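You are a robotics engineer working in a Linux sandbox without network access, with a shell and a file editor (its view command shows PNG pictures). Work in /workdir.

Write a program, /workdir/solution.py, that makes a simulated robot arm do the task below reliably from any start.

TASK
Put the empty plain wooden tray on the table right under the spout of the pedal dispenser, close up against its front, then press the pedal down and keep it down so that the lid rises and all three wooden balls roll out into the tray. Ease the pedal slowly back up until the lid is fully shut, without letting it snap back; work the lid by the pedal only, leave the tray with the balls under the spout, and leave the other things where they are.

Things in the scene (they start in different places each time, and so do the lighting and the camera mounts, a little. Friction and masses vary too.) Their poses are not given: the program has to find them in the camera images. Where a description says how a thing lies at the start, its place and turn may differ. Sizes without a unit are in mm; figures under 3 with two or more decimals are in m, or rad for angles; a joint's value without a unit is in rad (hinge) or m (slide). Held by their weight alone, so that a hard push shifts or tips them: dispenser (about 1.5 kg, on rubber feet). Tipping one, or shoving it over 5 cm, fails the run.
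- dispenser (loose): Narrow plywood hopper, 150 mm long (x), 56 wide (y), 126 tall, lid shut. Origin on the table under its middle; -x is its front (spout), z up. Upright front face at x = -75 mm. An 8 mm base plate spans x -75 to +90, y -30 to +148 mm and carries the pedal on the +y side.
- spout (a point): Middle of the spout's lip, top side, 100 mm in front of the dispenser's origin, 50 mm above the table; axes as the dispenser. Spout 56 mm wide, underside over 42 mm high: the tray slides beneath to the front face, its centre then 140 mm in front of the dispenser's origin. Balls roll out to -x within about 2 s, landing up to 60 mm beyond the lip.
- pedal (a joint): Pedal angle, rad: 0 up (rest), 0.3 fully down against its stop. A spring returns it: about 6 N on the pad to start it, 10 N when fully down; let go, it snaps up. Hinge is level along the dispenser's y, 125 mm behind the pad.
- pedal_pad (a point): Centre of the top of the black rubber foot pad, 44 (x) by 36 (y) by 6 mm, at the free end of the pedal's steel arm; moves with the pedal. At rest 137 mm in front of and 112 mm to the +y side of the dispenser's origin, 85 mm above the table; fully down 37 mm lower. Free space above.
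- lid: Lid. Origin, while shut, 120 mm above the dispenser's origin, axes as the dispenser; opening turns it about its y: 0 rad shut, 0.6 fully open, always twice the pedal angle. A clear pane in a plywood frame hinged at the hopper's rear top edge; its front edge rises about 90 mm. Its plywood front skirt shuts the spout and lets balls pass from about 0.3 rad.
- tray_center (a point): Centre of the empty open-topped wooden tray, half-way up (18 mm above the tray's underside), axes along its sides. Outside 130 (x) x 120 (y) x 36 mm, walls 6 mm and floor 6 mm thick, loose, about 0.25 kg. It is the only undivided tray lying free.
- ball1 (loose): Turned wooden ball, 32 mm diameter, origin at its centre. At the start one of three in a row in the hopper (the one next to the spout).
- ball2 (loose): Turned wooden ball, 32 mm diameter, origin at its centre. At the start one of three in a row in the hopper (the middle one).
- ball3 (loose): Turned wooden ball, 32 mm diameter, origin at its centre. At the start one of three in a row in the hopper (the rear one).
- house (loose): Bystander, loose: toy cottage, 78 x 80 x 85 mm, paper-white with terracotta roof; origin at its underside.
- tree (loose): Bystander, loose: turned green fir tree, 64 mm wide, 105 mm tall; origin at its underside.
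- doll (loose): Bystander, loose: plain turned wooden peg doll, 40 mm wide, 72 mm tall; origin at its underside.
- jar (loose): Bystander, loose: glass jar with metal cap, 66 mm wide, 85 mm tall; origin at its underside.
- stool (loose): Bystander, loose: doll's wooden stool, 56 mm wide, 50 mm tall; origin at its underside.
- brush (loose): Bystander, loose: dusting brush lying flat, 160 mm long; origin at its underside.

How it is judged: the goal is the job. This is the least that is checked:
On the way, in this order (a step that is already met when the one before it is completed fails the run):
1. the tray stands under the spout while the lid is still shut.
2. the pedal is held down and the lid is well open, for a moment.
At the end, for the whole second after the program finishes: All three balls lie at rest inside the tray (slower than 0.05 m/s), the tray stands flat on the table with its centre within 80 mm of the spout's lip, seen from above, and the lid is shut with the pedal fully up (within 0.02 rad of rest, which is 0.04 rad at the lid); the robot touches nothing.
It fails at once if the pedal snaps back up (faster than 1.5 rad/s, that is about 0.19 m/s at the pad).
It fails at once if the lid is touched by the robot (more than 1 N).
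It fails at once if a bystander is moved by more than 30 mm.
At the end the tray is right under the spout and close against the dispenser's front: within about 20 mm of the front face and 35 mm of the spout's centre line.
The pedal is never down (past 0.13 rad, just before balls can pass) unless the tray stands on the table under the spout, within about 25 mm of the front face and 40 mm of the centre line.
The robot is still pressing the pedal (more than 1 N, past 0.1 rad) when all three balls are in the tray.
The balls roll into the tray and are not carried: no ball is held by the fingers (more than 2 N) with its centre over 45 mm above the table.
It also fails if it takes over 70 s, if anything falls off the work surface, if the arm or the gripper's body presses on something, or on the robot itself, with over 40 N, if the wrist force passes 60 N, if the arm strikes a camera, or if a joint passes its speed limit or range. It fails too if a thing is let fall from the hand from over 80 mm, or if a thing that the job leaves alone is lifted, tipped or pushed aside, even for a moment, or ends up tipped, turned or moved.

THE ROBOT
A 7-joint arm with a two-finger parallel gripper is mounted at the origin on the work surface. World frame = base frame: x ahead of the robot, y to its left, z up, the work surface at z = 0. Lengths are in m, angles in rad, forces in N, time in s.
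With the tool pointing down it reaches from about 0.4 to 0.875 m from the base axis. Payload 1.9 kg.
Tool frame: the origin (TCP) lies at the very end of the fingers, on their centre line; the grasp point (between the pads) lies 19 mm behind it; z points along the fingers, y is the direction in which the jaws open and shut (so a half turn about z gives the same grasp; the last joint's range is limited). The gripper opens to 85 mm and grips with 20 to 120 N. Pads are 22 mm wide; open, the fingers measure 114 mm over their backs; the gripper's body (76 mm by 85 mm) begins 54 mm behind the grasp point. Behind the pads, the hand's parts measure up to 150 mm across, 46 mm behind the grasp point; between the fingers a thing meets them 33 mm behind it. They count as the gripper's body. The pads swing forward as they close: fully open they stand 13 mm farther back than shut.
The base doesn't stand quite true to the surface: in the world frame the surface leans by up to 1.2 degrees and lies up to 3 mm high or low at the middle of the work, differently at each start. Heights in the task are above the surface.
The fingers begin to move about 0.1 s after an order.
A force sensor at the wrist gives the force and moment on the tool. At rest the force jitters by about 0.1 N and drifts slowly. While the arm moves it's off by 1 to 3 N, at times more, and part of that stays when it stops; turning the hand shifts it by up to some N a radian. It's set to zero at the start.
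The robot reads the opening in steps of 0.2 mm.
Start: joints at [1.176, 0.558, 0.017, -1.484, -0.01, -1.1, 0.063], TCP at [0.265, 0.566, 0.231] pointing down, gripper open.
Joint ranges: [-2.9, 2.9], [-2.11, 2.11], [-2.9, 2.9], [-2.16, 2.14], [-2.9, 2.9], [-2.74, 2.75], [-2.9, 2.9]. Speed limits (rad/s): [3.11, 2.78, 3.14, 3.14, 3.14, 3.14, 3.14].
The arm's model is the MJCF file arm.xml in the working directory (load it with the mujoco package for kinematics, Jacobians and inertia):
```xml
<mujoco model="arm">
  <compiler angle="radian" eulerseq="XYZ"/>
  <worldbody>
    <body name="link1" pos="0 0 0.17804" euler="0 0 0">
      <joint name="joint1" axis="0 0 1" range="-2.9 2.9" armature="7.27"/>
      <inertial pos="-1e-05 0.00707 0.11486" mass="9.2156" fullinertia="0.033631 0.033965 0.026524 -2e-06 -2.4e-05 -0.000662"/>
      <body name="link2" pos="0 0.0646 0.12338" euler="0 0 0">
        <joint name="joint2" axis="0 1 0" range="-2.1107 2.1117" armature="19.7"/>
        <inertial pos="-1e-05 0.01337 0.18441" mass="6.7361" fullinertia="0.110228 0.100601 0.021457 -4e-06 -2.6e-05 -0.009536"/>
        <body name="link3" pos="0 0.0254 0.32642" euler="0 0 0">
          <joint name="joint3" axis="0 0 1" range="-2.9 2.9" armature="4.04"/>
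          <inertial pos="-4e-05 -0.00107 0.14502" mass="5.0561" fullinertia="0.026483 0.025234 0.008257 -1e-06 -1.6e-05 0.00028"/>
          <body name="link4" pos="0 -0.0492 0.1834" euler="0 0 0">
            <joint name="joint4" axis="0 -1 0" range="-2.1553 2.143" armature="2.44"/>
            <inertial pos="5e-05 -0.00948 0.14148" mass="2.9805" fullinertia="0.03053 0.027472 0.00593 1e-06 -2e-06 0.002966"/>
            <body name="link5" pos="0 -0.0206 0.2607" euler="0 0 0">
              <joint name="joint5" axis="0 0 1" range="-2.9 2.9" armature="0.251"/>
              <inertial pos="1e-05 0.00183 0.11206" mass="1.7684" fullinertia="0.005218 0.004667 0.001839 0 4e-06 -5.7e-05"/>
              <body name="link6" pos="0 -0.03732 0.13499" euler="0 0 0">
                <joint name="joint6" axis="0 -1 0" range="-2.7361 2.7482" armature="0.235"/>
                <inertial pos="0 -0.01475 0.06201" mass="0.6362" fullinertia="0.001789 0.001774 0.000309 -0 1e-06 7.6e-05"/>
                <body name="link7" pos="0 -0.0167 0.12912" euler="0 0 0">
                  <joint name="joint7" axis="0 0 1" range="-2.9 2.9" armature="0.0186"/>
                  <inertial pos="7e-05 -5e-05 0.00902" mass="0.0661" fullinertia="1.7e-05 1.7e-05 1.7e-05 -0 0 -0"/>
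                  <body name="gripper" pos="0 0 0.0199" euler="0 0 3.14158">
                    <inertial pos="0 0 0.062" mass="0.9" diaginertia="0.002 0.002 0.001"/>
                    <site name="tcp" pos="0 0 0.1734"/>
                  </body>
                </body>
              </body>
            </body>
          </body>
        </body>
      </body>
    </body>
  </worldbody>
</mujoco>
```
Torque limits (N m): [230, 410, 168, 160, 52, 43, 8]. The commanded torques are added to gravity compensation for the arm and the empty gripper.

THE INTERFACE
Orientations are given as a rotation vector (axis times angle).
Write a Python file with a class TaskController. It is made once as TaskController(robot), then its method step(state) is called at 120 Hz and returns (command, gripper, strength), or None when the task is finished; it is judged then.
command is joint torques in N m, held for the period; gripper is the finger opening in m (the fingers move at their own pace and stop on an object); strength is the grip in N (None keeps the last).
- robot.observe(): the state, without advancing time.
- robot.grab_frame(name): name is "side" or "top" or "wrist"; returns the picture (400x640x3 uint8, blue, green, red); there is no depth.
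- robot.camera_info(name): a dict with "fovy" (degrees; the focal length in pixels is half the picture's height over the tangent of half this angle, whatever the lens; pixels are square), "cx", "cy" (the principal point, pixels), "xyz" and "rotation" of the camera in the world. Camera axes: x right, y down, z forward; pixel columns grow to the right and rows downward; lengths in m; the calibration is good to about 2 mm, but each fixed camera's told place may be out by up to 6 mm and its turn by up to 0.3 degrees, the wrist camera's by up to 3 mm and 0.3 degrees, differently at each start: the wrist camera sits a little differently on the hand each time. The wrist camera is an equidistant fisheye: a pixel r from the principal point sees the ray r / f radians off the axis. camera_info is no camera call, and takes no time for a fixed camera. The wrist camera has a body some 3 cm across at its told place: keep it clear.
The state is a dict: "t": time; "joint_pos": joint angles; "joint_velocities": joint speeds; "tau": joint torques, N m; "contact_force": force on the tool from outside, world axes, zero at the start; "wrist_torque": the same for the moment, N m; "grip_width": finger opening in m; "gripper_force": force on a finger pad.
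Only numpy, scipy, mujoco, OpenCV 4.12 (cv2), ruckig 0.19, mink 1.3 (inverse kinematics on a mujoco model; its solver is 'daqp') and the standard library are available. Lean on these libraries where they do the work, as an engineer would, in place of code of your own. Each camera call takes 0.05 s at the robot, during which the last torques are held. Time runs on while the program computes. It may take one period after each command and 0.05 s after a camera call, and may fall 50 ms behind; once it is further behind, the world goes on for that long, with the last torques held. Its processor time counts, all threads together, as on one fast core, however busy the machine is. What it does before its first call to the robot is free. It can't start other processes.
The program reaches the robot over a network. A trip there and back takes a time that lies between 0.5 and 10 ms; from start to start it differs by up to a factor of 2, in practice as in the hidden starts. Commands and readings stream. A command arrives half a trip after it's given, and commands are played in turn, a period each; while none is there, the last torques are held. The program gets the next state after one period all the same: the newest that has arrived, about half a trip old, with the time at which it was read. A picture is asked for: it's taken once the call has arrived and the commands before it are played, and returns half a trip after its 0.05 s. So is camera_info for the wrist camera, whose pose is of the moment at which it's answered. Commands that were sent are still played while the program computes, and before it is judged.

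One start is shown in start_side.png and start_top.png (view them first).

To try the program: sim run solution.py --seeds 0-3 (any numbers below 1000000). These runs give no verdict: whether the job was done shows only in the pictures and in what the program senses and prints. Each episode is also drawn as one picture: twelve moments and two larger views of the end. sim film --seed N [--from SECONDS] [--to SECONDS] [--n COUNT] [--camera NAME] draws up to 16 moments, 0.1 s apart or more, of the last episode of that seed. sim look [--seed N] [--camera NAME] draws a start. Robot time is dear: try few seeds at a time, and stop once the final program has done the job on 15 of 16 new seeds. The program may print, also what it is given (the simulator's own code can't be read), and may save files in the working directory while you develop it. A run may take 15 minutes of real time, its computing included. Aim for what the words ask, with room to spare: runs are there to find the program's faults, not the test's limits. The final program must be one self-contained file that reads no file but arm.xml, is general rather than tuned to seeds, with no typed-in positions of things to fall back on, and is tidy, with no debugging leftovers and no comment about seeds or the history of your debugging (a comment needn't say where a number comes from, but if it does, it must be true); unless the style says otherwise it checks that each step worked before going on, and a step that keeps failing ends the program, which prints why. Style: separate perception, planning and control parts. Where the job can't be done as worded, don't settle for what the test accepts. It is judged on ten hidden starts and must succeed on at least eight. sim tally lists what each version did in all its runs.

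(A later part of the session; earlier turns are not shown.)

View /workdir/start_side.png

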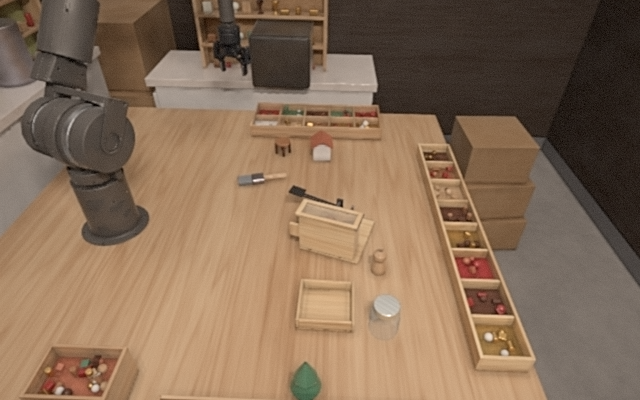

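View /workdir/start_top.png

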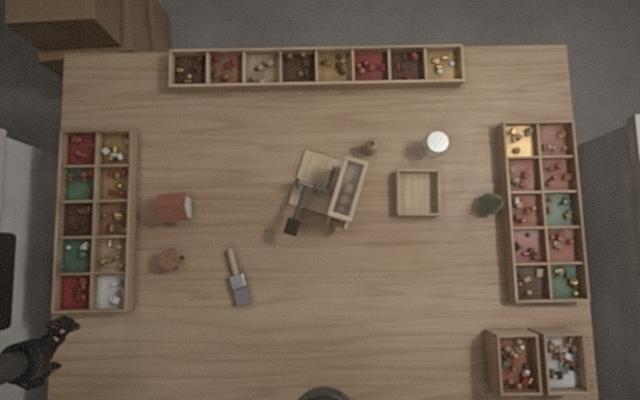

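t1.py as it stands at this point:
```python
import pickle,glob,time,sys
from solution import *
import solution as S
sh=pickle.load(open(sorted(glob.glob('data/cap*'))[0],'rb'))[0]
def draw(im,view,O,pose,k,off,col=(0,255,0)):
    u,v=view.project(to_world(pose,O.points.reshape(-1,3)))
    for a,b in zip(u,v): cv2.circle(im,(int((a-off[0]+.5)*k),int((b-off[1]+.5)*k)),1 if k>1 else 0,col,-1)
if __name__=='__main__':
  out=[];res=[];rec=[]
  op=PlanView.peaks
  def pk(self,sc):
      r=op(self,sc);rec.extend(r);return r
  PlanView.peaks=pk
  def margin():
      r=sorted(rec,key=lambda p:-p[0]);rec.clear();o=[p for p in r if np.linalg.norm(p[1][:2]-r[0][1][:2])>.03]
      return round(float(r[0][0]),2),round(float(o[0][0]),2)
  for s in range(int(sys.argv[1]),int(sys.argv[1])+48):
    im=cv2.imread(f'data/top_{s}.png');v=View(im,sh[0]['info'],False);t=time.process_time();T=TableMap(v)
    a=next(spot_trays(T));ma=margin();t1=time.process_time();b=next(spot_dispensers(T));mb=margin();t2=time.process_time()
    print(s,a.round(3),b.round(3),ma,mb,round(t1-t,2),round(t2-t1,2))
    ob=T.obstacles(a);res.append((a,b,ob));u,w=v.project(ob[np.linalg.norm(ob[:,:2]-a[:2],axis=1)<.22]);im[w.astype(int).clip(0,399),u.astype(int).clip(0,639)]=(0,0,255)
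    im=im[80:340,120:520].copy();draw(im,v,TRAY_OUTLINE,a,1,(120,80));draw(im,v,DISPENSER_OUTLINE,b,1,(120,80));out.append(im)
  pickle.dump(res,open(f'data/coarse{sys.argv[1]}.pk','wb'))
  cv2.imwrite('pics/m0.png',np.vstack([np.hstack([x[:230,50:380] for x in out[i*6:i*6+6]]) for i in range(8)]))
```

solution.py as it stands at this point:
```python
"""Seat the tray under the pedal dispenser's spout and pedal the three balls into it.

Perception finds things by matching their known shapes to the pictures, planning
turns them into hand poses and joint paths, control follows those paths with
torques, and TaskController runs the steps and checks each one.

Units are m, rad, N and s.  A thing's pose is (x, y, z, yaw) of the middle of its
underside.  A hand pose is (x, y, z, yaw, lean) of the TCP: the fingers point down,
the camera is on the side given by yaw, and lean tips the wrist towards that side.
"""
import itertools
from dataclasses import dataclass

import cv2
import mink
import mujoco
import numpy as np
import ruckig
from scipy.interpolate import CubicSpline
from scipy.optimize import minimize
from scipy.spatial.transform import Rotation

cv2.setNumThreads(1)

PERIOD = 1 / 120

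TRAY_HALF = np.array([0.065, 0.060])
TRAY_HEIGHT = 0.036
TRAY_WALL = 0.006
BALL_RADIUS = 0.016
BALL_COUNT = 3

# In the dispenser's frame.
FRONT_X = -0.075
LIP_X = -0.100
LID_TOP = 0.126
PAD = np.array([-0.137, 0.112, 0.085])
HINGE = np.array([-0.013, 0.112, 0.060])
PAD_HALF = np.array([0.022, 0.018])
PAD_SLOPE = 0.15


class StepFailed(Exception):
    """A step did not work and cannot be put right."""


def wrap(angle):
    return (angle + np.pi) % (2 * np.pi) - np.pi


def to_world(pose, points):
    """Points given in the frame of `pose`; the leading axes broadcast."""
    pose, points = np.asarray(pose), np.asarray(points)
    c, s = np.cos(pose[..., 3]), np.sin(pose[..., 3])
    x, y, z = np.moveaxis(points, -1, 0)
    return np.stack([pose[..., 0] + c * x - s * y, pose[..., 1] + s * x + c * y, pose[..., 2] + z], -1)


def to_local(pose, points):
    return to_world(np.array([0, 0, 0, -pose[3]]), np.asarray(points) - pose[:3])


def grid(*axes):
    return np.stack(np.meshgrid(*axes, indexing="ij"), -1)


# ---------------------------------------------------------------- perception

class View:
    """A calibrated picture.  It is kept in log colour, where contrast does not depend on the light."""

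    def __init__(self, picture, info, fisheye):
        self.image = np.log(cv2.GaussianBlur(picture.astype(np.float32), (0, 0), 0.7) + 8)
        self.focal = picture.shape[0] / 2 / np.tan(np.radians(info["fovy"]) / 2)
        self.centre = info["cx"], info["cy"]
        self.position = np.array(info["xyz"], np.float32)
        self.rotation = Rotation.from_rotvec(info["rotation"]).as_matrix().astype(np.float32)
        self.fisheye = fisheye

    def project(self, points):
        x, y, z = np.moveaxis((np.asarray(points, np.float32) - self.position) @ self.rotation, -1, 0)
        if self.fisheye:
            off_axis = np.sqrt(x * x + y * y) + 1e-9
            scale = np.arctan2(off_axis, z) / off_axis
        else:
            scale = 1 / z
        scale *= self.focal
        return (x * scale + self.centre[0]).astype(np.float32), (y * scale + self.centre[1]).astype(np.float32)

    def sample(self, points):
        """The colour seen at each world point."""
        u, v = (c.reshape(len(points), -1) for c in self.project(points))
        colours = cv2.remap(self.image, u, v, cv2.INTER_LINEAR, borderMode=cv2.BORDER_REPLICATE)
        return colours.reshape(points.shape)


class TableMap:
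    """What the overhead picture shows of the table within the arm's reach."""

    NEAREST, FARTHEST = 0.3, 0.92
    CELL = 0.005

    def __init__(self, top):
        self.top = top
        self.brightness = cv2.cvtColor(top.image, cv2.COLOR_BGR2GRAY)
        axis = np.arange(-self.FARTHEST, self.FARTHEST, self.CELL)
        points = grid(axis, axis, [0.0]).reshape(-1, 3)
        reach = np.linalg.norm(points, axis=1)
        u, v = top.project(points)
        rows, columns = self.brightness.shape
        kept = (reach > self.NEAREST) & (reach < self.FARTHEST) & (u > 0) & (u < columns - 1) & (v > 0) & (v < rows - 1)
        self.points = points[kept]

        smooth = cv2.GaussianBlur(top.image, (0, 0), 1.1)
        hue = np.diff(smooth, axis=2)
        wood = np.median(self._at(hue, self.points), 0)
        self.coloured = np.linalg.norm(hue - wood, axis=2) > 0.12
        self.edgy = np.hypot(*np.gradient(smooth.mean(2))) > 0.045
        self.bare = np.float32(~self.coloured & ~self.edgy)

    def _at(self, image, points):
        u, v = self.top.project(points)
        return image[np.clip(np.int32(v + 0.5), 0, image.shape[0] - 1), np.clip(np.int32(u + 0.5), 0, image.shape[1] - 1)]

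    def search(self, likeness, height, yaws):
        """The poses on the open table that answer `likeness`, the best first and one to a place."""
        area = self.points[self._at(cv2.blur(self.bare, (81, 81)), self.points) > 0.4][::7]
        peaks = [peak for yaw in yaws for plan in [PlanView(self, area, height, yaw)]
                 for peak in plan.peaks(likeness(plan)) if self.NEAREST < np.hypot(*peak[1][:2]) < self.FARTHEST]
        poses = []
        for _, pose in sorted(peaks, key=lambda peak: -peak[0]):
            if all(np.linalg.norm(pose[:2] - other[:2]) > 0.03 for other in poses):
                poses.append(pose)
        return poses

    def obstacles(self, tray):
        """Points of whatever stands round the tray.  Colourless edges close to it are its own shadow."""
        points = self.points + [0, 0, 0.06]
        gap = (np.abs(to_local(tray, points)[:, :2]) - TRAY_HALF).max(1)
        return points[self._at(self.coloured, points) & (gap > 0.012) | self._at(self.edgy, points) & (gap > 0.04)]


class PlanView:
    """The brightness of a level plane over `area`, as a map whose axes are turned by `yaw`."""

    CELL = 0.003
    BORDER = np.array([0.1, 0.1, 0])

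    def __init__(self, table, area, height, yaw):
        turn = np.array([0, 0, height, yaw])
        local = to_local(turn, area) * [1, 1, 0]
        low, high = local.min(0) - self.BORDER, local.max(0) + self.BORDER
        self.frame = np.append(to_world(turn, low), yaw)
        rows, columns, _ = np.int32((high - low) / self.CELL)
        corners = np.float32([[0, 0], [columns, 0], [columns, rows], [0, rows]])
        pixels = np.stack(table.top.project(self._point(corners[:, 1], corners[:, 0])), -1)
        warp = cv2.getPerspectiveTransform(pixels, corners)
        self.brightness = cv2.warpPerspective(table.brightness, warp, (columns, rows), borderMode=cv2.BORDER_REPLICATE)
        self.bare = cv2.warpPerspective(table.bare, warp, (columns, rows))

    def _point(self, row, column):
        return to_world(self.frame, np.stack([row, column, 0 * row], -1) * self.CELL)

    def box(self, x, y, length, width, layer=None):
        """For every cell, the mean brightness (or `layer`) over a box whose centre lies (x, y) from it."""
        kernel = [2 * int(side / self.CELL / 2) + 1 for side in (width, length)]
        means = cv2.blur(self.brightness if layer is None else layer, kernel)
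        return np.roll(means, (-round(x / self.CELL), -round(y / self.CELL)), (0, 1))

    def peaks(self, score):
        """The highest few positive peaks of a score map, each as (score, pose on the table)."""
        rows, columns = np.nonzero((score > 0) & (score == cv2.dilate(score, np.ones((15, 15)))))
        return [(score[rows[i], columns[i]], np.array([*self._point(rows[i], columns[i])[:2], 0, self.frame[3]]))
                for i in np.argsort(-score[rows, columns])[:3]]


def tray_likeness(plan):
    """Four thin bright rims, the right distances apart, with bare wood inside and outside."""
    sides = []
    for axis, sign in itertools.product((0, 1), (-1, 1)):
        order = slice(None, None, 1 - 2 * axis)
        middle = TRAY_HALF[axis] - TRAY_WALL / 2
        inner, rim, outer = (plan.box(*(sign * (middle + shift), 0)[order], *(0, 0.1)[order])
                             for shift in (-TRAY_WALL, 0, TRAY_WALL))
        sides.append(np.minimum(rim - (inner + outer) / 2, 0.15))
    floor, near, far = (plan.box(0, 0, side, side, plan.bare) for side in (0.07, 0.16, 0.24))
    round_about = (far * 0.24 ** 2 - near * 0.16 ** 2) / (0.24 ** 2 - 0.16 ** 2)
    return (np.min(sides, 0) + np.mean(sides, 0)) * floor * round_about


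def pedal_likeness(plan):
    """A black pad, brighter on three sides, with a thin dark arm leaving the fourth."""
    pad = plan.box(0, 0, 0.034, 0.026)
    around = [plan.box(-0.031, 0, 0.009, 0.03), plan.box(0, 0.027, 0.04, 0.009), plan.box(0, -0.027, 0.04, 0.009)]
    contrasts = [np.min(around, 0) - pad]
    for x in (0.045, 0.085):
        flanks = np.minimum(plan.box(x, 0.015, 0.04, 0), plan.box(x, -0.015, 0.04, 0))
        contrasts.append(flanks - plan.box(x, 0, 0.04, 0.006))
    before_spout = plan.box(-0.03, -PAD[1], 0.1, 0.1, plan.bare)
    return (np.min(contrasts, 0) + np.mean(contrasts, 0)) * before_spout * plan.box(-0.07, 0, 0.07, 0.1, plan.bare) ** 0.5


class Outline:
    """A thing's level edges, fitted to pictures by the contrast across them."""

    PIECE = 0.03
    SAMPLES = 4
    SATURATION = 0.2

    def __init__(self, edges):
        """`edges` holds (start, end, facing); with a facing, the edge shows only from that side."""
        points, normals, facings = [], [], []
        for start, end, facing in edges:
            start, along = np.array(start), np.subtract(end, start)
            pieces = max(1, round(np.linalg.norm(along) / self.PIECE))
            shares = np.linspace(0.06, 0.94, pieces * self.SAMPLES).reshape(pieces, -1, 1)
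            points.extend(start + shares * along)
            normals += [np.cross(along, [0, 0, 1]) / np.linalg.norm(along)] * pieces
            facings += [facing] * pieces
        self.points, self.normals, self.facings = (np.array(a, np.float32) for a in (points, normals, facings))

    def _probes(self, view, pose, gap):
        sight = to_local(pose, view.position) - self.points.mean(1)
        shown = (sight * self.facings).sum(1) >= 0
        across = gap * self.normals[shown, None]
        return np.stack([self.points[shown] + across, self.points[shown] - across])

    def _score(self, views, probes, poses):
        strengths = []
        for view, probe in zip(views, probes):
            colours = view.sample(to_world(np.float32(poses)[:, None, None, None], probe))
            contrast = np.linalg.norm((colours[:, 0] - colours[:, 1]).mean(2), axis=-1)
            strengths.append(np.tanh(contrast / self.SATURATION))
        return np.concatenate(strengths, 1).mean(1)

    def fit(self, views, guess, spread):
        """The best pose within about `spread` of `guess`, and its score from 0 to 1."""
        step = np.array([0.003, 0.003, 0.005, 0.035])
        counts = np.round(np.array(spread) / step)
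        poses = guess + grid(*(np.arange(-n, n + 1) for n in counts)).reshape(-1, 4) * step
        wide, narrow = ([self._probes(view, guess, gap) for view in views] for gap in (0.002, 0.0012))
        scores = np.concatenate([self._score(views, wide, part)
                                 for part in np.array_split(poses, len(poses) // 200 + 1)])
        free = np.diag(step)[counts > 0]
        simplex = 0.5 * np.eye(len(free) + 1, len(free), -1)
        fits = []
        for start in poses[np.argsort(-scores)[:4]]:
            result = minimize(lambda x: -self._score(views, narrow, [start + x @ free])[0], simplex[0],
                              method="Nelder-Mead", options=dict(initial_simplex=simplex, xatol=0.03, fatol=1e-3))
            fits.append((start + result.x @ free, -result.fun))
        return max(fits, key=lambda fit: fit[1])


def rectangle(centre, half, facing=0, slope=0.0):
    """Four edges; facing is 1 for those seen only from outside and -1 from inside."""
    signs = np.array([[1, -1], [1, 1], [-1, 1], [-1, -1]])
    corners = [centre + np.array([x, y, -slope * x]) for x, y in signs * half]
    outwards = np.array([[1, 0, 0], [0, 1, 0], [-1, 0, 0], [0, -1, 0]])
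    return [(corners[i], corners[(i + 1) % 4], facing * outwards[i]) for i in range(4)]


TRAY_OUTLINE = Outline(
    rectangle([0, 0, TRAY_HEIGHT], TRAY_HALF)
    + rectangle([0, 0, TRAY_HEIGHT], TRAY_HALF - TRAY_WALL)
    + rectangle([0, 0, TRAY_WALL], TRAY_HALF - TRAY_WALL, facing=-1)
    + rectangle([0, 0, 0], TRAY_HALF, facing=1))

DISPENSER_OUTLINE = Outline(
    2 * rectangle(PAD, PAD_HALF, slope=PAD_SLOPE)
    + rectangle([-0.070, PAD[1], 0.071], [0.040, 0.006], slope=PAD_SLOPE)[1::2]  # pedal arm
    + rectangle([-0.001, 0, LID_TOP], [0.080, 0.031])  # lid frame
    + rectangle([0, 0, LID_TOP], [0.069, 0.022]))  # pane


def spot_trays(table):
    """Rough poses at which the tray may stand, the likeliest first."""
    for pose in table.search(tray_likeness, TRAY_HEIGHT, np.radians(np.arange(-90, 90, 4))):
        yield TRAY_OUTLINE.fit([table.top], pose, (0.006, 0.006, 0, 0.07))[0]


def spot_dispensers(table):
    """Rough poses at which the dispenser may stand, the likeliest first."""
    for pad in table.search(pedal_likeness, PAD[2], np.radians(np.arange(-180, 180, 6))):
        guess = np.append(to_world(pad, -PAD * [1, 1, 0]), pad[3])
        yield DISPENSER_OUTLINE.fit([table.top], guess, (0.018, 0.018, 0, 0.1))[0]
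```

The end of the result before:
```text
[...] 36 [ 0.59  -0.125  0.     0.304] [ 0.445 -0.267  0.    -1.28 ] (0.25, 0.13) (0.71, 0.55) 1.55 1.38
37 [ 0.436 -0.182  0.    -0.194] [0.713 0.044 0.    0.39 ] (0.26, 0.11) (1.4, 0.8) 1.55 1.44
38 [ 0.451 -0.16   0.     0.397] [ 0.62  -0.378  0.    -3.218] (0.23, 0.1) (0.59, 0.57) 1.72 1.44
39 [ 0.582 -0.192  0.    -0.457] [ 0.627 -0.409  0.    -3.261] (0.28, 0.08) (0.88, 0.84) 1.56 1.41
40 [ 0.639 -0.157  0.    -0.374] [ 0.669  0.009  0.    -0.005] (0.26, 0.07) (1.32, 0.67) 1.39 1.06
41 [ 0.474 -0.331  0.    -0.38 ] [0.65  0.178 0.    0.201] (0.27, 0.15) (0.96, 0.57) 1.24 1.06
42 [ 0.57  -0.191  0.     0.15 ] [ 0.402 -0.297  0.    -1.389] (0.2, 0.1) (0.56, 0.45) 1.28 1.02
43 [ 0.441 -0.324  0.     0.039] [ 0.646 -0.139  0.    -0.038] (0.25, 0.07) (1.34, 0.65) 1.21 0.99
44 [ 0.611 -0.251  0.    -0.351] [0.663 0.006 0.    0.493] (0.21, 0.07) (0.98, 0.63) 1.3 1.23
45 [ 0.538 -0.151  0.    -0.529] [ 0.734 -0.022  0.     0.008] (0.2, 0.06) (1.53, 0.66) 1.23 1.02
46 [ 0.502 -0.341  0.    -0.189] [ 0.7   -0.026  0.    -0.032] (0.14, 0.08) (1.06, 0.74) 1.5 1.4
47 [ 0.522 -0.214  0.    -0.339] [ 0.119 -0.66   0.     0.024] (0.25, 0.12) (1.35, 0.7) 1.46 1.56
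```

```bash
cd /workdir; python - <<'E'
s=open('solution.py').read()
a=s.index('def pedal_likeness');b=s.index('class Outline')
s=s[:a]+'''def pedal_likeness(plan):
    """A pad that is black all over, with a thin dark arm behind it and bare table before the spout."""
    pad = cv2.dilate(plan.box(0, 0, 0.006, 0.006), np.ones((9, 7)))
    around = np.minimum.reduce([plan.box(-0.033, 0, 0.012, 0.04), plan.box(0, 0.03, 0.05, 0.012),
                                plan.box(0, -0.03, 0.05, 0.012)])
    blackness = np.median(plan.brightness[::4, ::4]) - pad
    flanks = np.minimum(plan.box(0.06, 0.015, 0.07, 0), plan.box(0.06, -0.015, 0.07, 0))
    arm = flanks - plan.box(0.06, 0, 0.07, 0.006)
    before_spout = plan.box(-0.03, -PAD[1], 0.1, 0.1, plan.bare)
    return np.prod(np.maximum([around - pad, blackness, arm, before_spout], 0), 0)


'''+s[b:]
open('solution.py','w').write(s)
E
python t1.py 0 | cut -c1-3,34-200
```

View /workdir/pics/m0.png

```text
0 [ 0.688 -0.035  0.    -0.773] (0.25, 0.11) (0.49, 0.1) 1.85 1.22
1 [ 0.681  0.096  0.    -0.177] (0.26, 0.07) (0.89, 0.83) 1.17 0.93
2 [ 0.624 -0.065  0.    -0.644] (0.23, 0.07) (0.85, 0.39) 1.47 1.24
3 [0.732 0.001 0.    0.108] (0.23, 0.11) (0.53, 0.29) 1.63 1.29
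4 [-0.048 -0.374  0.    -3.145] (0.16, 0.09) (0.72, 0.6) 1.6 1.22
5 [ 0.667  0.165  0.    -0.382] (0.22, 0.1) (0.86, 0.14) 1.57 1.3
6 [ 0.271  0.611  0.    -0.616] (0.18, 0.09) (0.29, 0.22) 1.81 1.34
7 [ 0.651  0.098  0.    -0.531] (0.24, 0.1) (0.11, 0.06) 1.77 1.29
8 [0.62  0.177 0.    0.241] (0.22, 0.15) (0.74, 0.12) 1.83 1.36
9 [0.67  0.096 0.    0.341] (0.19, 0.09) (0.56, 0.24) 1.64 1.28
10 [0.667 0.077 0.    0.232] (0.16, 0.07) (0.36, 0.26) 1.42 0.86
11 [ 0.648  0.015  0.    -0.697] (0.27, 0.08) (0.6, 0.13) 1.46 1.17
12 [ 0.641  0.04   0.    -0.229] (0.26, 0.08) (0.23, 0.06) 1.6 1.28
13 [0.757 0.112 0.    0.206] (0.18, 0.08) (0.22, 0.2) 1.74 1.39
14 [0.281 0.668 0.    0.261] (0.25, 0.12) (0.33, 0.09) 1.62 1.21
15 [ 0.696  0.062  0.    -0.564] (0.18, 0.06) (0.13, 0.05) 1.75 1.33
16 [ 0.661  0.076  0.    -0.307] (0.21, 0.12) (0.15, 0.04) 1.5 0.89
17 [ 0.606 -0.062  0.    -0.54 ] (0.26, 0.06) (0.26, 0.09) 1.81 1.48
18 [ 0.708  0.163  0.    -0.167] (0.22, 0.13) (0.48, 0.32) 1.55 0.88
19 [ 0.372  0.71   0.    -0.089] (0.27, 0.06) (0.06, 0.05) 1.28 1.29
20 [ 0.597  0.165  0.    -0.038] (0.13, 0.07) (0.58, 0.05) 1.55 1.3
21 [0.322 0.658 0.    0.038] (0.21, 0.08) (0.08, 0.03) 1.57 0.95
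22 [0.312 0.68  0.    0.222] (0.17, 0.07) (0.51, 0.1) 1.91 1.55
23 [ 0.641 -0.015  0.    -0.205] (0.29, 0.07) (0.23, 0.2) 1.9 1.55
24 [0.684 0.157 0.    0.427] (0.15, 0.08) (0.26, 0.17) 1.71 1.21
25 [-0.03  -0.816  0.     0.012] (0.21, 0.12) (0.49, 0.07) 1.63 1.34
26 [0.661 0.121 0.    0.29 ] (0.29, 0.07) (0.25, 0.15) 1.58 1.31
27 [0.678 0.041 0.    0.289] (0.17, 0.08) (0.32, 0.1) 1.59 1.13
28 [ 0.704  0.099  0.    -0.597] (0.16, 0.08) (0.38, 0.09) 1.5 0.89
29 [ 0.616  0.068  0.    -0.401] (0.25, 0.11) (0.32, 0.3) 1.59 1.23
30 [ 0.609  0.067  0.    -0.059] (0.22, 0.09) (0.15, 0.06) 1.76 1.18
31 [0.723 0.036 0.    0.236] (0.24, 0.12) (0.51, 0.13) 1.56 1.23
32 [ 0.647  0.137  0.    -0.158] (0.29, 0.06) (0.39, 0.15) 1.63 1.33
33 [ 0.663  0.132  0.    -0.16 ] (0.28, 0.08) (0.4, 0.27) 1.94 1.45
34 [ 0.614  0.071  0.    -0.064] (0.17, 0.09) (0.04, 0.02) 1.61 0.95
35 [ 0.614 -0.049  0.     0.025] (0.29, 0.07) (0.14, 0.05) 1.39 1.1
36 [ 0.653  0.162  0.    -0.19 ] (0.25, 0.13) (0.15, 0.11) 1.57 1.32
37 [0.713 0.044 0.    0.39 ] (0.26, 0.11) (0.58, 0.54) 1.57 1.11
38 [ 0.059  0.763  0.    -1.382] (0.23, 0.1) (0.09, 0.08) 1.52 1.23
39 [ 0.69   0.026  0.    -0.442] (0.28, 0.08) (0.26, 0.09) 1.64 1.14
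40 [ 0.669  0.009  0.    -0.005] (0.26, 0.07) (0.36, 0.1) 1.48 0.96
41 [0.65  0.178 0.    0.201] (0.27, 0.15) (0.33, 0.06) 1.19 1.18
42 [-0.075 -0.791  0.    -0.062] (0.2, 0.1) (0.07, 0.06) 1.85 1.31
43 [ 0.646 -0.139  0.    -0.038] (0.25, 0.07) (0.54, 0.11) 1.19 1.0
44 [0.663 0.006 0.    0.493] (0.21, 0.07) (0.36, 0.17) 1.53 1.25
45 [ 0.734 -0.022  0.     0.008] (0.2, 0.06) (1.07, 0.15) 1.32 0.86
46 [ 0.7   -0.026  0.    -0.032] (0.14, 0.08) (0.45, 0.17) 1.6 1.37
47 [ 0.654  0.09   0.    -0.538] (0.25, 0.12) (0.27, 0.15) 1.26 1.1
```

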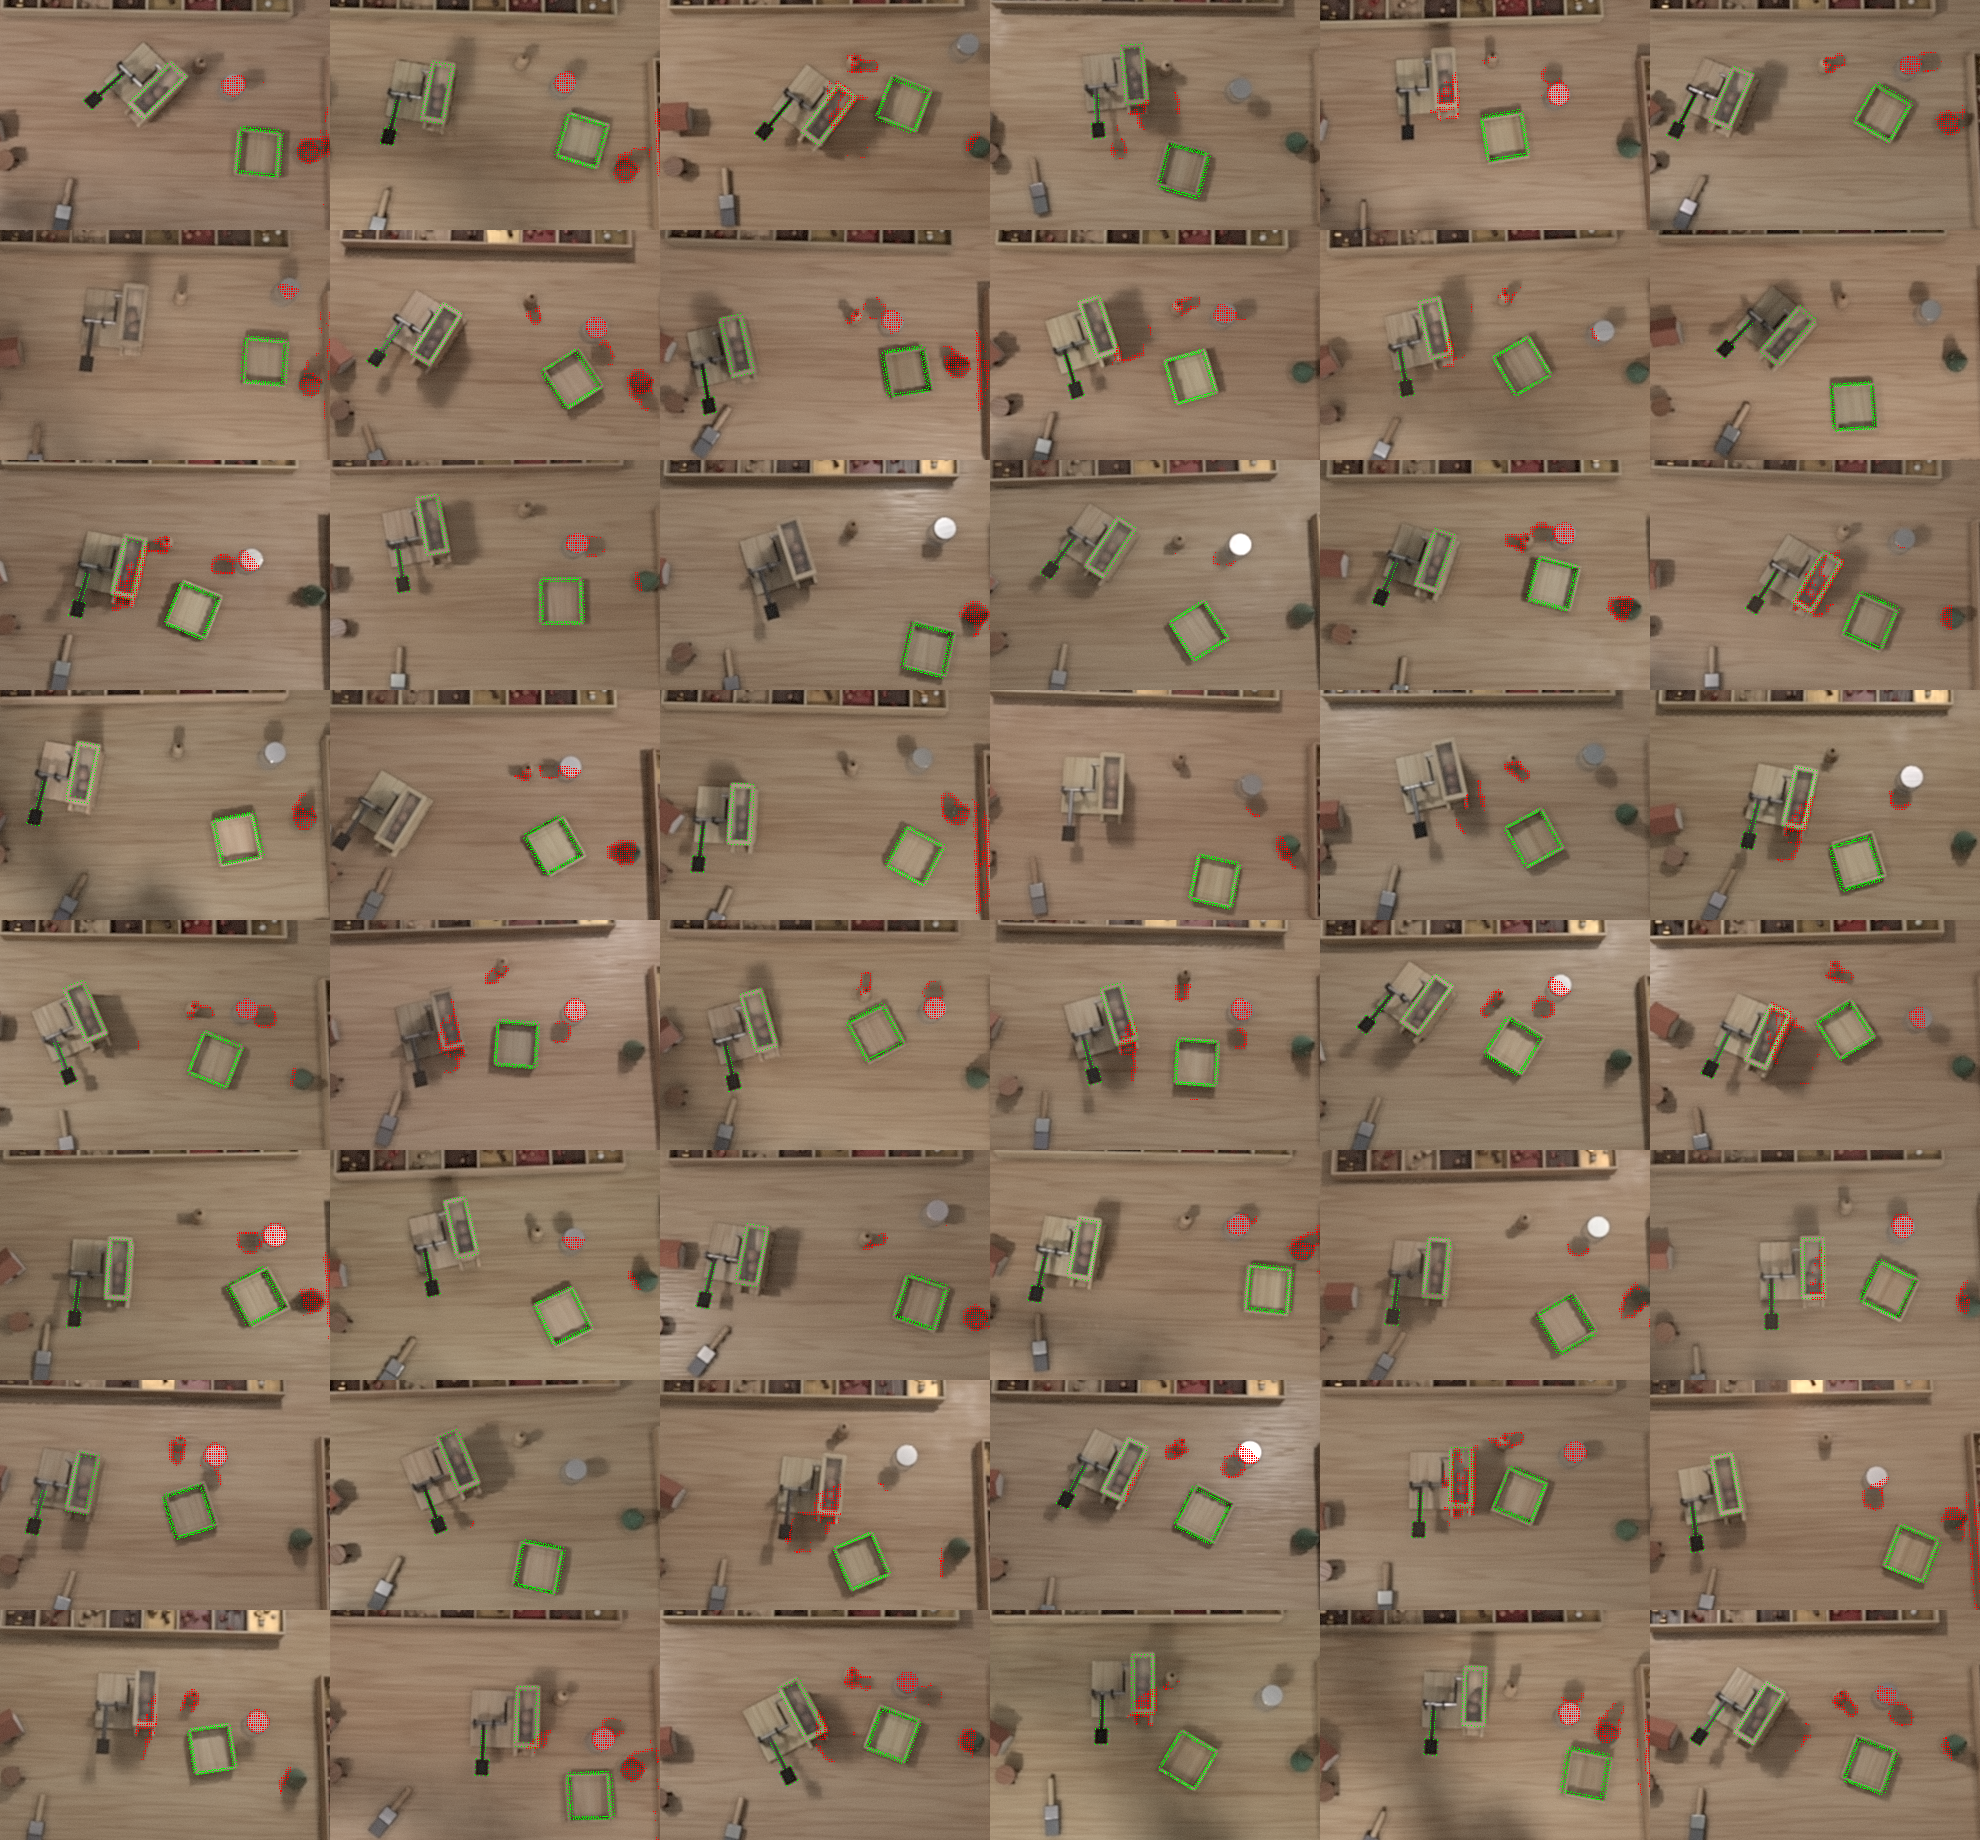

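```bash
cd /workdir; python - <<'E'
s=open('solution.py').read()
def rep(a,b):
    global s
    assert a in s,a
    s=s.replace(a,b)
rep('''        self.bare = cv2.warpPerspective(table.bare, warp, (columns, rows))
''','''        self.bare = cv2.warpPerspective(table.bare, warp, (columns, rows))
        self.wooden = cv2.warpPerspective(np.float32(~table.coloured), warp, (columns, rows))
''')
rep('''    return np.prod(np.maximum([around - pad, blackness, arm, before_spout], 0), 0)
''','''    wooden = np.minimum(plan.box(0.16, -0.08, 0.2, 0.2, plan.wooden), plan.box(0.02, -0.04, 0.2, 0.2, plan.wooden))
    return np.prod(np.maximum([around - pad, blackness, arm, before_spout, wooden - 0.6], 0), 0)
''')
rep('with a thin dark arm behind it and bare table before the spout.','with a thin dark arm, amid wood, and bare table before the spout.')
open('solution.py','w').write(s)
E
sed -i 's/return round(float(r\[0\]\[0\]),2),round(float(o\[0\]\[0\]),2)/return round(float(r[0][0]),3),round(float(o[0][0]\/r[0][0]),2) if o else 0/' t1.py
python t1.py 0 | cut -c1-3,34-200
```

```text
0 [ 0.688 -0.035  0.    -0.773] (0.249, 0.42) (0.18, 0.06) 2.02 1.89
1 [ 0.681  0.096  0.    -0.177] (0.259, 0.27) (0.316, 0.05) 1.83 1.35
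2 [ 0.624 -0.065  0.    -0.644] (0.231, 0.31) (0.32, 0.15) 1.84 1.62
3 [0.732 0.001 0.    0.108] (0.233, 0.46) (0.156, 0.66) 1.81 1.59
4 [0.722 0.052 0.    0.075] (0.164, 0.58) (0.221, 0.16) 1.44 1.1
5 [ 0.667  0.165  0.    -0.382] (0.217, 0.45) (0.324, 0.06) 1.74 1.37
6 [ 0.702  0.03   0.    -0.097] (0.183, 0.49) (0.083, 0.25) 1.55 1.53
7 [ 0.651  0.098  0.    -0.531] (0.237, 0.44) (0.036, 0.6) 1.86 1.67
8 [0.62  0.177 0.    0.241] (0.218, 0.69) (0.266, 0.02) 2.1 2.16
9 [0.67  0.096 0.    0.341] (0.188, 0.48) (0.209, 0.15) 1.86 1.67
10 [0.667 0.077 0.    0.232] (0.16, 0.44) (0.102, 0.96) 2.03 1.77
11 [ 0.648  0.015  0.    -0.697] (0.266, 0.3) (0.214, 0.14) 2.0 1.86
12 [ 0.641  0.04   0.    -0.229] (0.262, 0.3) (0.079, 0.18) 1.35 1.15
13 [0.757 0.112 0.    0.206] (0.178, 0.44) (0.086, 0.4) 1.53 0.84
14 [0.692 0.022 0.    0.315] (0.251, 0.49) (0.029, 0.23) 1.03 0.86
15 [ 0.696  0.062  0.    -0.564] (0.175, 0.37) (0.05, 0.13) 1.14 0.97
16 [ 0.661  0.076  0.    -0.307] (0.21, 0.56) (0.054, 0.14) 1.04 0.8
17 [ 0.606 -0.062  0.    -0.54 ] (0.259, 0.24) (0.1, 0.23) 1.05 0.81
18 [ 0.708  0.163  0.    -0.167] (0.219, 0.6) (0.184, 0.08) 1.01 0.77
19 [ 0.587  0.191  0.    -0.524] (0.273, 0.24) (0.014, 0.71) 1.01 0.8
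20 [ 0.597  0.165  0.    -0.038] (0.134, 0.53) (0.219, 0.02) 1.0 0.76
21 [ 0.638  0.025  0.    -0.345] (0.21, 0.38) (0.008, 0.59) 1.03 0.79
22 [ 0.382  0.147  0.    -2.614] (0.173, 0.4) (0.108, 0.15) 1.17 0.99
23 [ 0.641 -0.015  0.    -0.205] (0.287, 0.25) (0.083, 0.06) 1.04 0.78
24 [0.684 0.157 0.    0.427] (0.149, 0.5) (0.092, 0.22) 1.02 0.79
25 [0.666 0.07  0.    0.252] (0.208, 0.58) (0.008, 0.89) 1.02 0.84
26 [0.661 0.121 0.    0.29 ] (0.292, 0.22) (0.095, 0.15) 1.03 0.78
27 [0.678 0.041 0.    0.289] (0.172, 0.44) (0.033, 0.21) 1.02 0.8
28 [ 0.704  0.099  0.    -0.597] (0.159, 0.53) (0.145, 0.05) 1.12 0.95
29 [ 0.616  0.068  0.    -0.401] (0.246, 0.45) (0.12, 0.62) 1.18 1.0
30 [ 0.609  0.067  0.    -0.059] (0.217, 0.41) (0.058, 0.25) 1.09 0.91
31 [0.723 0.036 0.    0.236] (0.245, 0.48) (0.182, 0.04) 1.15 0.97
32 [ 0.647  0.137  0.    -0.158] (0.286, 0.23) (0.152, 0.08) 1.06 0.83
33 [ 0.663  0.132  0.    -0.158] (0.275, 0.28) (0.148, 0.3) 1.04 0.81
34 [ 0.614  0.071  0.    -0.064] (0.168, 0.55) (0.016, 0.26) 1.08 0.85
35 [ 0.614 -0.049  0.     0.025] (0.292, 0.24) (0.056, 0.22) 1.14 0.91
36 [ 0.653  0.162  0.    -0.19 ] (0.253, 0.52) (0.056, 0.11) 1.01 0.78
37 [0.713 0.044 0.    0.39 ] (0.257, 0.43) (0.206, 0.1) 1.17 0.98
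38 [ 0.652 -0.073  0.    -0.092] (0.228, 0.45) (0.019, 0.31) 1.11 0.95
39 [ 0.69   0.026  0.    -0.442] (0.278, 0.29) (0.099, 0.13) 1.03 0.78
40 [ 0.669  0.009  0.    -0.005] (0.259, 0.28) (0.146, 0.11) 1.07 0.84
41 [0.65  0.178 0.    0.201] (0.269, 0.55) (0.126, 0.14) 1.19 1.02
42 [ 0.699 -0.005  0.    -0.044] (0.202, 0.48) (0.025, 0.16) 1.08 0.9
43 [ 0.646 -0.139  0.    -0.038] (0.249, 0.27) (0.207, 0.1) 1.04 0.82
44 [0.663 0.006 0.    0.492] (0.207, 0.34) (0.135, 0.19) 1.06 0.83
45 [ 0.734 -0.022  0.     0.008] (0.199, 0.32) (0.361, 0.05) 1.04 0.79
46 [ 0.7   -0.026  0.    -0.032] (0.136, 0.58) (0.163, 0.18) 1.02 0.79
47 [ 0.654  0.09   0.    -0.538] (0.253, 0.47) (0.092, 0.24) 1.1 0.94
```

```bash
cd /workdir; python - <<'E'
s=open('solution.py').read()
def rep(a,b):
    global s
    assert a in s,a
    s=s.replace(a,b)
a=s.index('def pedal_likeness');b=s.index('class Outline')
s=s[:a]+'''def pad_likeness(plan):
    """A dark patch about as large as the pedal's pad, amid wood."""
    core, surroundings = (cv2.getStructuringElement(cv2.MORPH_ELLIPSE, (cells, cells)) for cells in (9, 23))
    darkness = cv2.morphologyEx(plan.brightness, cv2.MORPH_CLOSE, surroundings) - cv2.dilate(plan.brightness, core)
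    return cv2.blur(np.maximum(darkness, 0), (3, 3)) * (plan.box(0, 0, 0.2, 0.2, plan.wooden) - 0.6)


'''+s[b:]
a=s.index('    def fit(self');b=s.index('def rectangle')
s=s[:a]+'''    def _scores(self, views, poses):
        probes = [self._probes(view, poses.mean(0), 0.002) for view in views]
        return np.concatenate([self._score(views, probes, part) for part in np.array_split(poses, len(poses) // 200 + 1)])

    def best(self, views, poses):
        """The best of `poses` and its score."""
        scores = self._scores(views, poses)
        return poses[scores.argmax()], scores.max()

    def fit(self, views, guess, spread):
        """The best pose within about `spread` of `guess`, and its score from 0 to 1."""
        step = np.array([0.003, 0.003, 0.005, 0.035])
        counts = np.round(np.array(spread) / step)
        poses = guess + grid(*(np.arange(-n, n + 1) for n in counts)).reshape(-1, 4) * step
        probes = [self._probes(view, guess, 0.0012) for view in views]
        free = np.diag(step)[counts > 0]
        simplex = 0.5 * np.eye(len(free) + 1, len(free), -1)
        fits = []
        for start in poses[np.argsort(-self._scores(views, poses))[:4]]:
            result = minimize(lambda x: -self._score(views, probes, [start + x @ free])[0], simplex[0],
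                              method="Nelder-Mead", options=dict(initial_simplex=simplex, xatol=0.03, fatol=1e-3))
            fits.append((start + result.x @ free, -result.fun))
        return max(fits, key=lambda fit: fit[1])


'''+s[b:]
a=s.index('def spot_dispensers')
s=s[:a]+'''def spot_dispensers(table):
    """Rough poses at which the dispenser may stand, the likeliest first."""
    shifts = np.arange(-2, 3) * 0.003
    about_pad = grid(shifts, shifts, [0], np.radians(np.arange(-180, 180, 2))).reshape(-1, 4)
    about_pad[:, :3] = to_world(about_pad, -PAD * [1, 1, 0])
    found = [DISPENSER_OUTLINE.best([table.top], pad + about_pad) for pad in table.search(pad_likeness, PAD[2], [0])]
    for pose, _ in sorted(found, key=lambda match: -match[1]):
        yield DISPENSER_OUTLINE.fit([table.top], pose, (0.003, 0.003, 0, 0.035))[0]
'''
rep("[:3]]\n\n\ndef tray_l","[:5]]\n\n\ndef tray_l")
open('solution.py','w').write(s)
s=open('t1.py').read()
rep("  def margin():","""  ob_=Outline.best;bs=[]
  def bb(self,v,p):
      r=ob_(self,v,p);bs.append(round(float(r[1]),2));return r
  Outline.best=bb
  def margin():""")
rep("ma,mb,","ma,mb,bs,");rep("    ob=T.obs","    bs.clear();ob=T.obs")
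open('t1.py','w').write(s)
E
python t1.py 0 | cut -c1-3,34-200
```

```text
0 [ 0.688 -0.035  0.    -0.77 ] (0.249, 0.42) (0.277, 0.82) [0.86, 0.64, 0.64] 1.2 0.3
1 [ 0.682  0.096  0.    -0.177] (0.259, 0.27) (0.366, 0.71) [0.85] 1.14 0.09
2 [ 0.624 -0.065  0.    -0.645] (0.231, 0.31) (0.338, 0.73) [0.88, 0.68, 0.53, 0.46] 1.07 0.27
3 [0.733 0.001 0.    0.11 ] (0.233, 0.46) (0.307, 0.6) [0.77] 1.17 0.09
4 [0.723 0.052 0.    0.077] (0.164, 0.58) (0.297, 0.96) [0.84] 1.08 0.09
5 [ 0.667  0.165  0.    -0.382] (0.217, 0.47) (0.261, 0.71) [0.87, 0.56, 0.65, 0.65] 1.06 0.26
6 [ 0.702  0.03   0.    -0.097] (0.183, 0.49) (0.259, 0.89) [0.74] 1.08 0.09
7 [ 0.65   0.098  0.    -0.532] (0.237, 0.44) (0.218, 0.9) [0.87, 0.56, 0.58] 1.11 0.22
8 [0.62  0.177 0.    0.24 ] (0.218, 0.69) (0.299, 0.67) [0.84, 0.65, 0.58, 0.64, 0.47] 1.23 0.33
9 [0.67  0.096 0.    0.34 ] (0.188, 0.48) (0.29, 0.8) [0.88, 0.57] 1.15 0.15
10 [0.667 0.077 0.    0.231] (0.16, 0.44) (0.399, 0.94) [0.86] 1.25 0.09
11 [ 0.648  0.015  0.    -0.698] (0.266, 0.3) (0.272, 0.75) [0.78, 0.6, 0.35, 0.44] 1.08 0.26
12 [ 0.641  0.04   0.    -0.23 ] (0.262, 0.38) (0.245, 0.84) [0.78, 0.64, 0.44] 1.2 0.21
13 [0.757 0.113 0.    0.209] (0.178, 0.44) (0.267, 0.81) [0.84, 0.56, 0.59, 0.48] 1.09 0.27
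14 [0.692 0.022 0.    0.313] (0.251, 0.49) (0.29, 0.69) [0.81, 0.64] 1.04 0.15
15 [ 0.696  0.062  0.    -0.563] (0.175, 0.37) (0.231, 0.75) [0.83, 0.57] 1.03 0.15
16 [ 0.661  0.076  0.    -0.308] (0.21, 0.56) (0.283, 0.68) [0.75, 0.61, 0.38] 1.06 0.21
17 [ 0.606 -0.062  0.    -0.54 ] (0.259, 0.24) (0.236, 0.94) [0.87, 0.56, 0.58, 0.49] 1.21 0.26
18 [ 0.708  0.163  0.    -0.166] (0.219, 0.6) (0.281, 0.46) [0.83, 0.4, 0.59] 1.03 0.2
19 [ 0.587  0.191  0.    -0.526] (0.273, 0.24) (0.194, 0.99) [0.59, 0.82, 0.63] 1.2 0.21
20 [ 0.597  0.165  0.    -0.038] (0.134, 0.53) (0.288, 0.58) [0.83, 0.55, 0.39] 1.15 0.21
21 [ 0.68   0.061  0.    -0.032] (0.21, 0.38) (0.24, 1.0) [0.8] 1.04 0.09
22 [0.717 0.041 0.    0.233] (0.173, 0.4) (0.31, 0.56) [0.78, 0.38, 0.4, 0.51] 1.04 0.26
23 [ 0.641 -0.015  0.    -0.207] (0.287, 0.37) (0.269, 0.66) [0.91, 0.6, 0.4, 0.41] 1.04 0.26
24 [0.684 0.157 0.    0.428] (0.149, 0.5) (0.297, 0.7) [0.8, 0.6, 0.52, 0.62] 1.04 0.27
25 [0.666 0.07  0.    0.25 ] (0.208, 0.58) (0.196, 0.97) [0.59, 0.73] 1.04 0.15
26 [0.661 0.121 0.    0.288] (0.292, 0.22) (0.287, 0.86) [0.86] 1.04 0.09
27 [0.679 0.041 0.    0.289] (0.172, 0.44) (0.237, 0.89) [0.83, 0.55, 0.55] 1.04 0.2
28 [ 0.703  0.099  0.    -0.597] (0.159, 0.53) (0.277, 0.83) [0.91, 0.66, 0.34] 1.01 0.21
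29 [ 0.616  0.068  0.    -0.398] (0.246, 0.45) (0.329, 0.69) [0.89, 0.4] 1.04 0.15
30 [ 0.61   0.067  0.    -0.057] (0.217, 0.41) (0.267, 0.88) [0.79, 0.62, 0.46, 0.66] 1.07 0.26
31 [0.723 0.036 0.    0.234] (0.245, 0.48) (0.282, 0.46) [0.87, 0.59, 0.44, 0.44] 1.01 0.26
32 [ 0.647  0.137  0.    -0.156] (0.286, 0.23) (0.293, 0.65) [0.85, 0.6, 0.58, 0.58] 1.05 0.27
33 [ 0.663  0.132  0.    -0.16 ] (0.275, 0.28) (0.286, 0.74) [0.86, 0.5, 0.48, 0.4] 1.02 0.27
34 [ 0.614  0.071  0.    -0.06 ] (0.168, 0.55) (0.17, 0.86) [0.58, 0.8, 0.39, 0.58] 1.08 0.27
35 [ 0.614 -0.049  0.     0.023] (0.292, 0.24) (0.242, 0.75) [0.81] 1.19 0.09
36 [ 0.652  0.162  0.    -0.192] (0.253, 0.52) (0.289, 0.62) [0.79, 0.57] 1.16 0.16
37 [0.713 0.044 0.    0.39 ] (0.257, 0.43) (0.319, 0.64) [0.84, 0.65, 0.56, 0.61] 1.19 0.27
38 [ 0.652 -0.073  0.    -0.092] (0.228, 0.45) (0.202, 0.92) [0.64, 0.81, 0.54] 1.05 0.21
39 [ 0.69   0.025  0.    -0.439] (0.278, 0.29) (0.31, 0.47) [0.84, 0.55, 0.63, 0.38] 1.04 0.27
40 [ 0.669  0.009  0.    -0.005] (0.259, 0.28) (0.273, 0.67) [0.82, 0.51, 0.57, 0.38] 1.23 0.29
41 [0.65  0.178 0.    0.202] (0.269, 0.55) (0.296, 0.53) [0.9, 0.4, 0.54] 1.05 0.21
42 [ 0.699 -0.005  0.    -0.045] (0.202, 0.48) (0.229, 0.83) [0.81, 0.52, 0.58, 0.53] 1.21 0.27
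43 [ 0.646 -0.139  0.    -0.038] (0.249, 0.27) (0.307, 0.65) [0.83, 0.48, 0.4] 1.12 0.21
44 [0.663 0.006 0.    0.49 ] (0.207, 0.34) (0.32, 0.69) [0.85, 0.7, 0.38, 0.56] 1.08 0.27
45 [ 0.734 -0.022  0.     0.008] (0.199, 0.32) (0.348, 0.32) [0.82, 0.46, 0.47, 0.36] 1.07 0.28
46 [ 0.699 -0.026  0.    -0.031] (0.136, 0.58) (0.308, 0.73) [0.85] 1.09 0.1
47 [ 0.654  0.09   0.    -0.538] (0.253, 0.47) (0.245, 0.78) [0.9, 0.57, 0.55, 0.57, 0.41] 1.12 0.34
```

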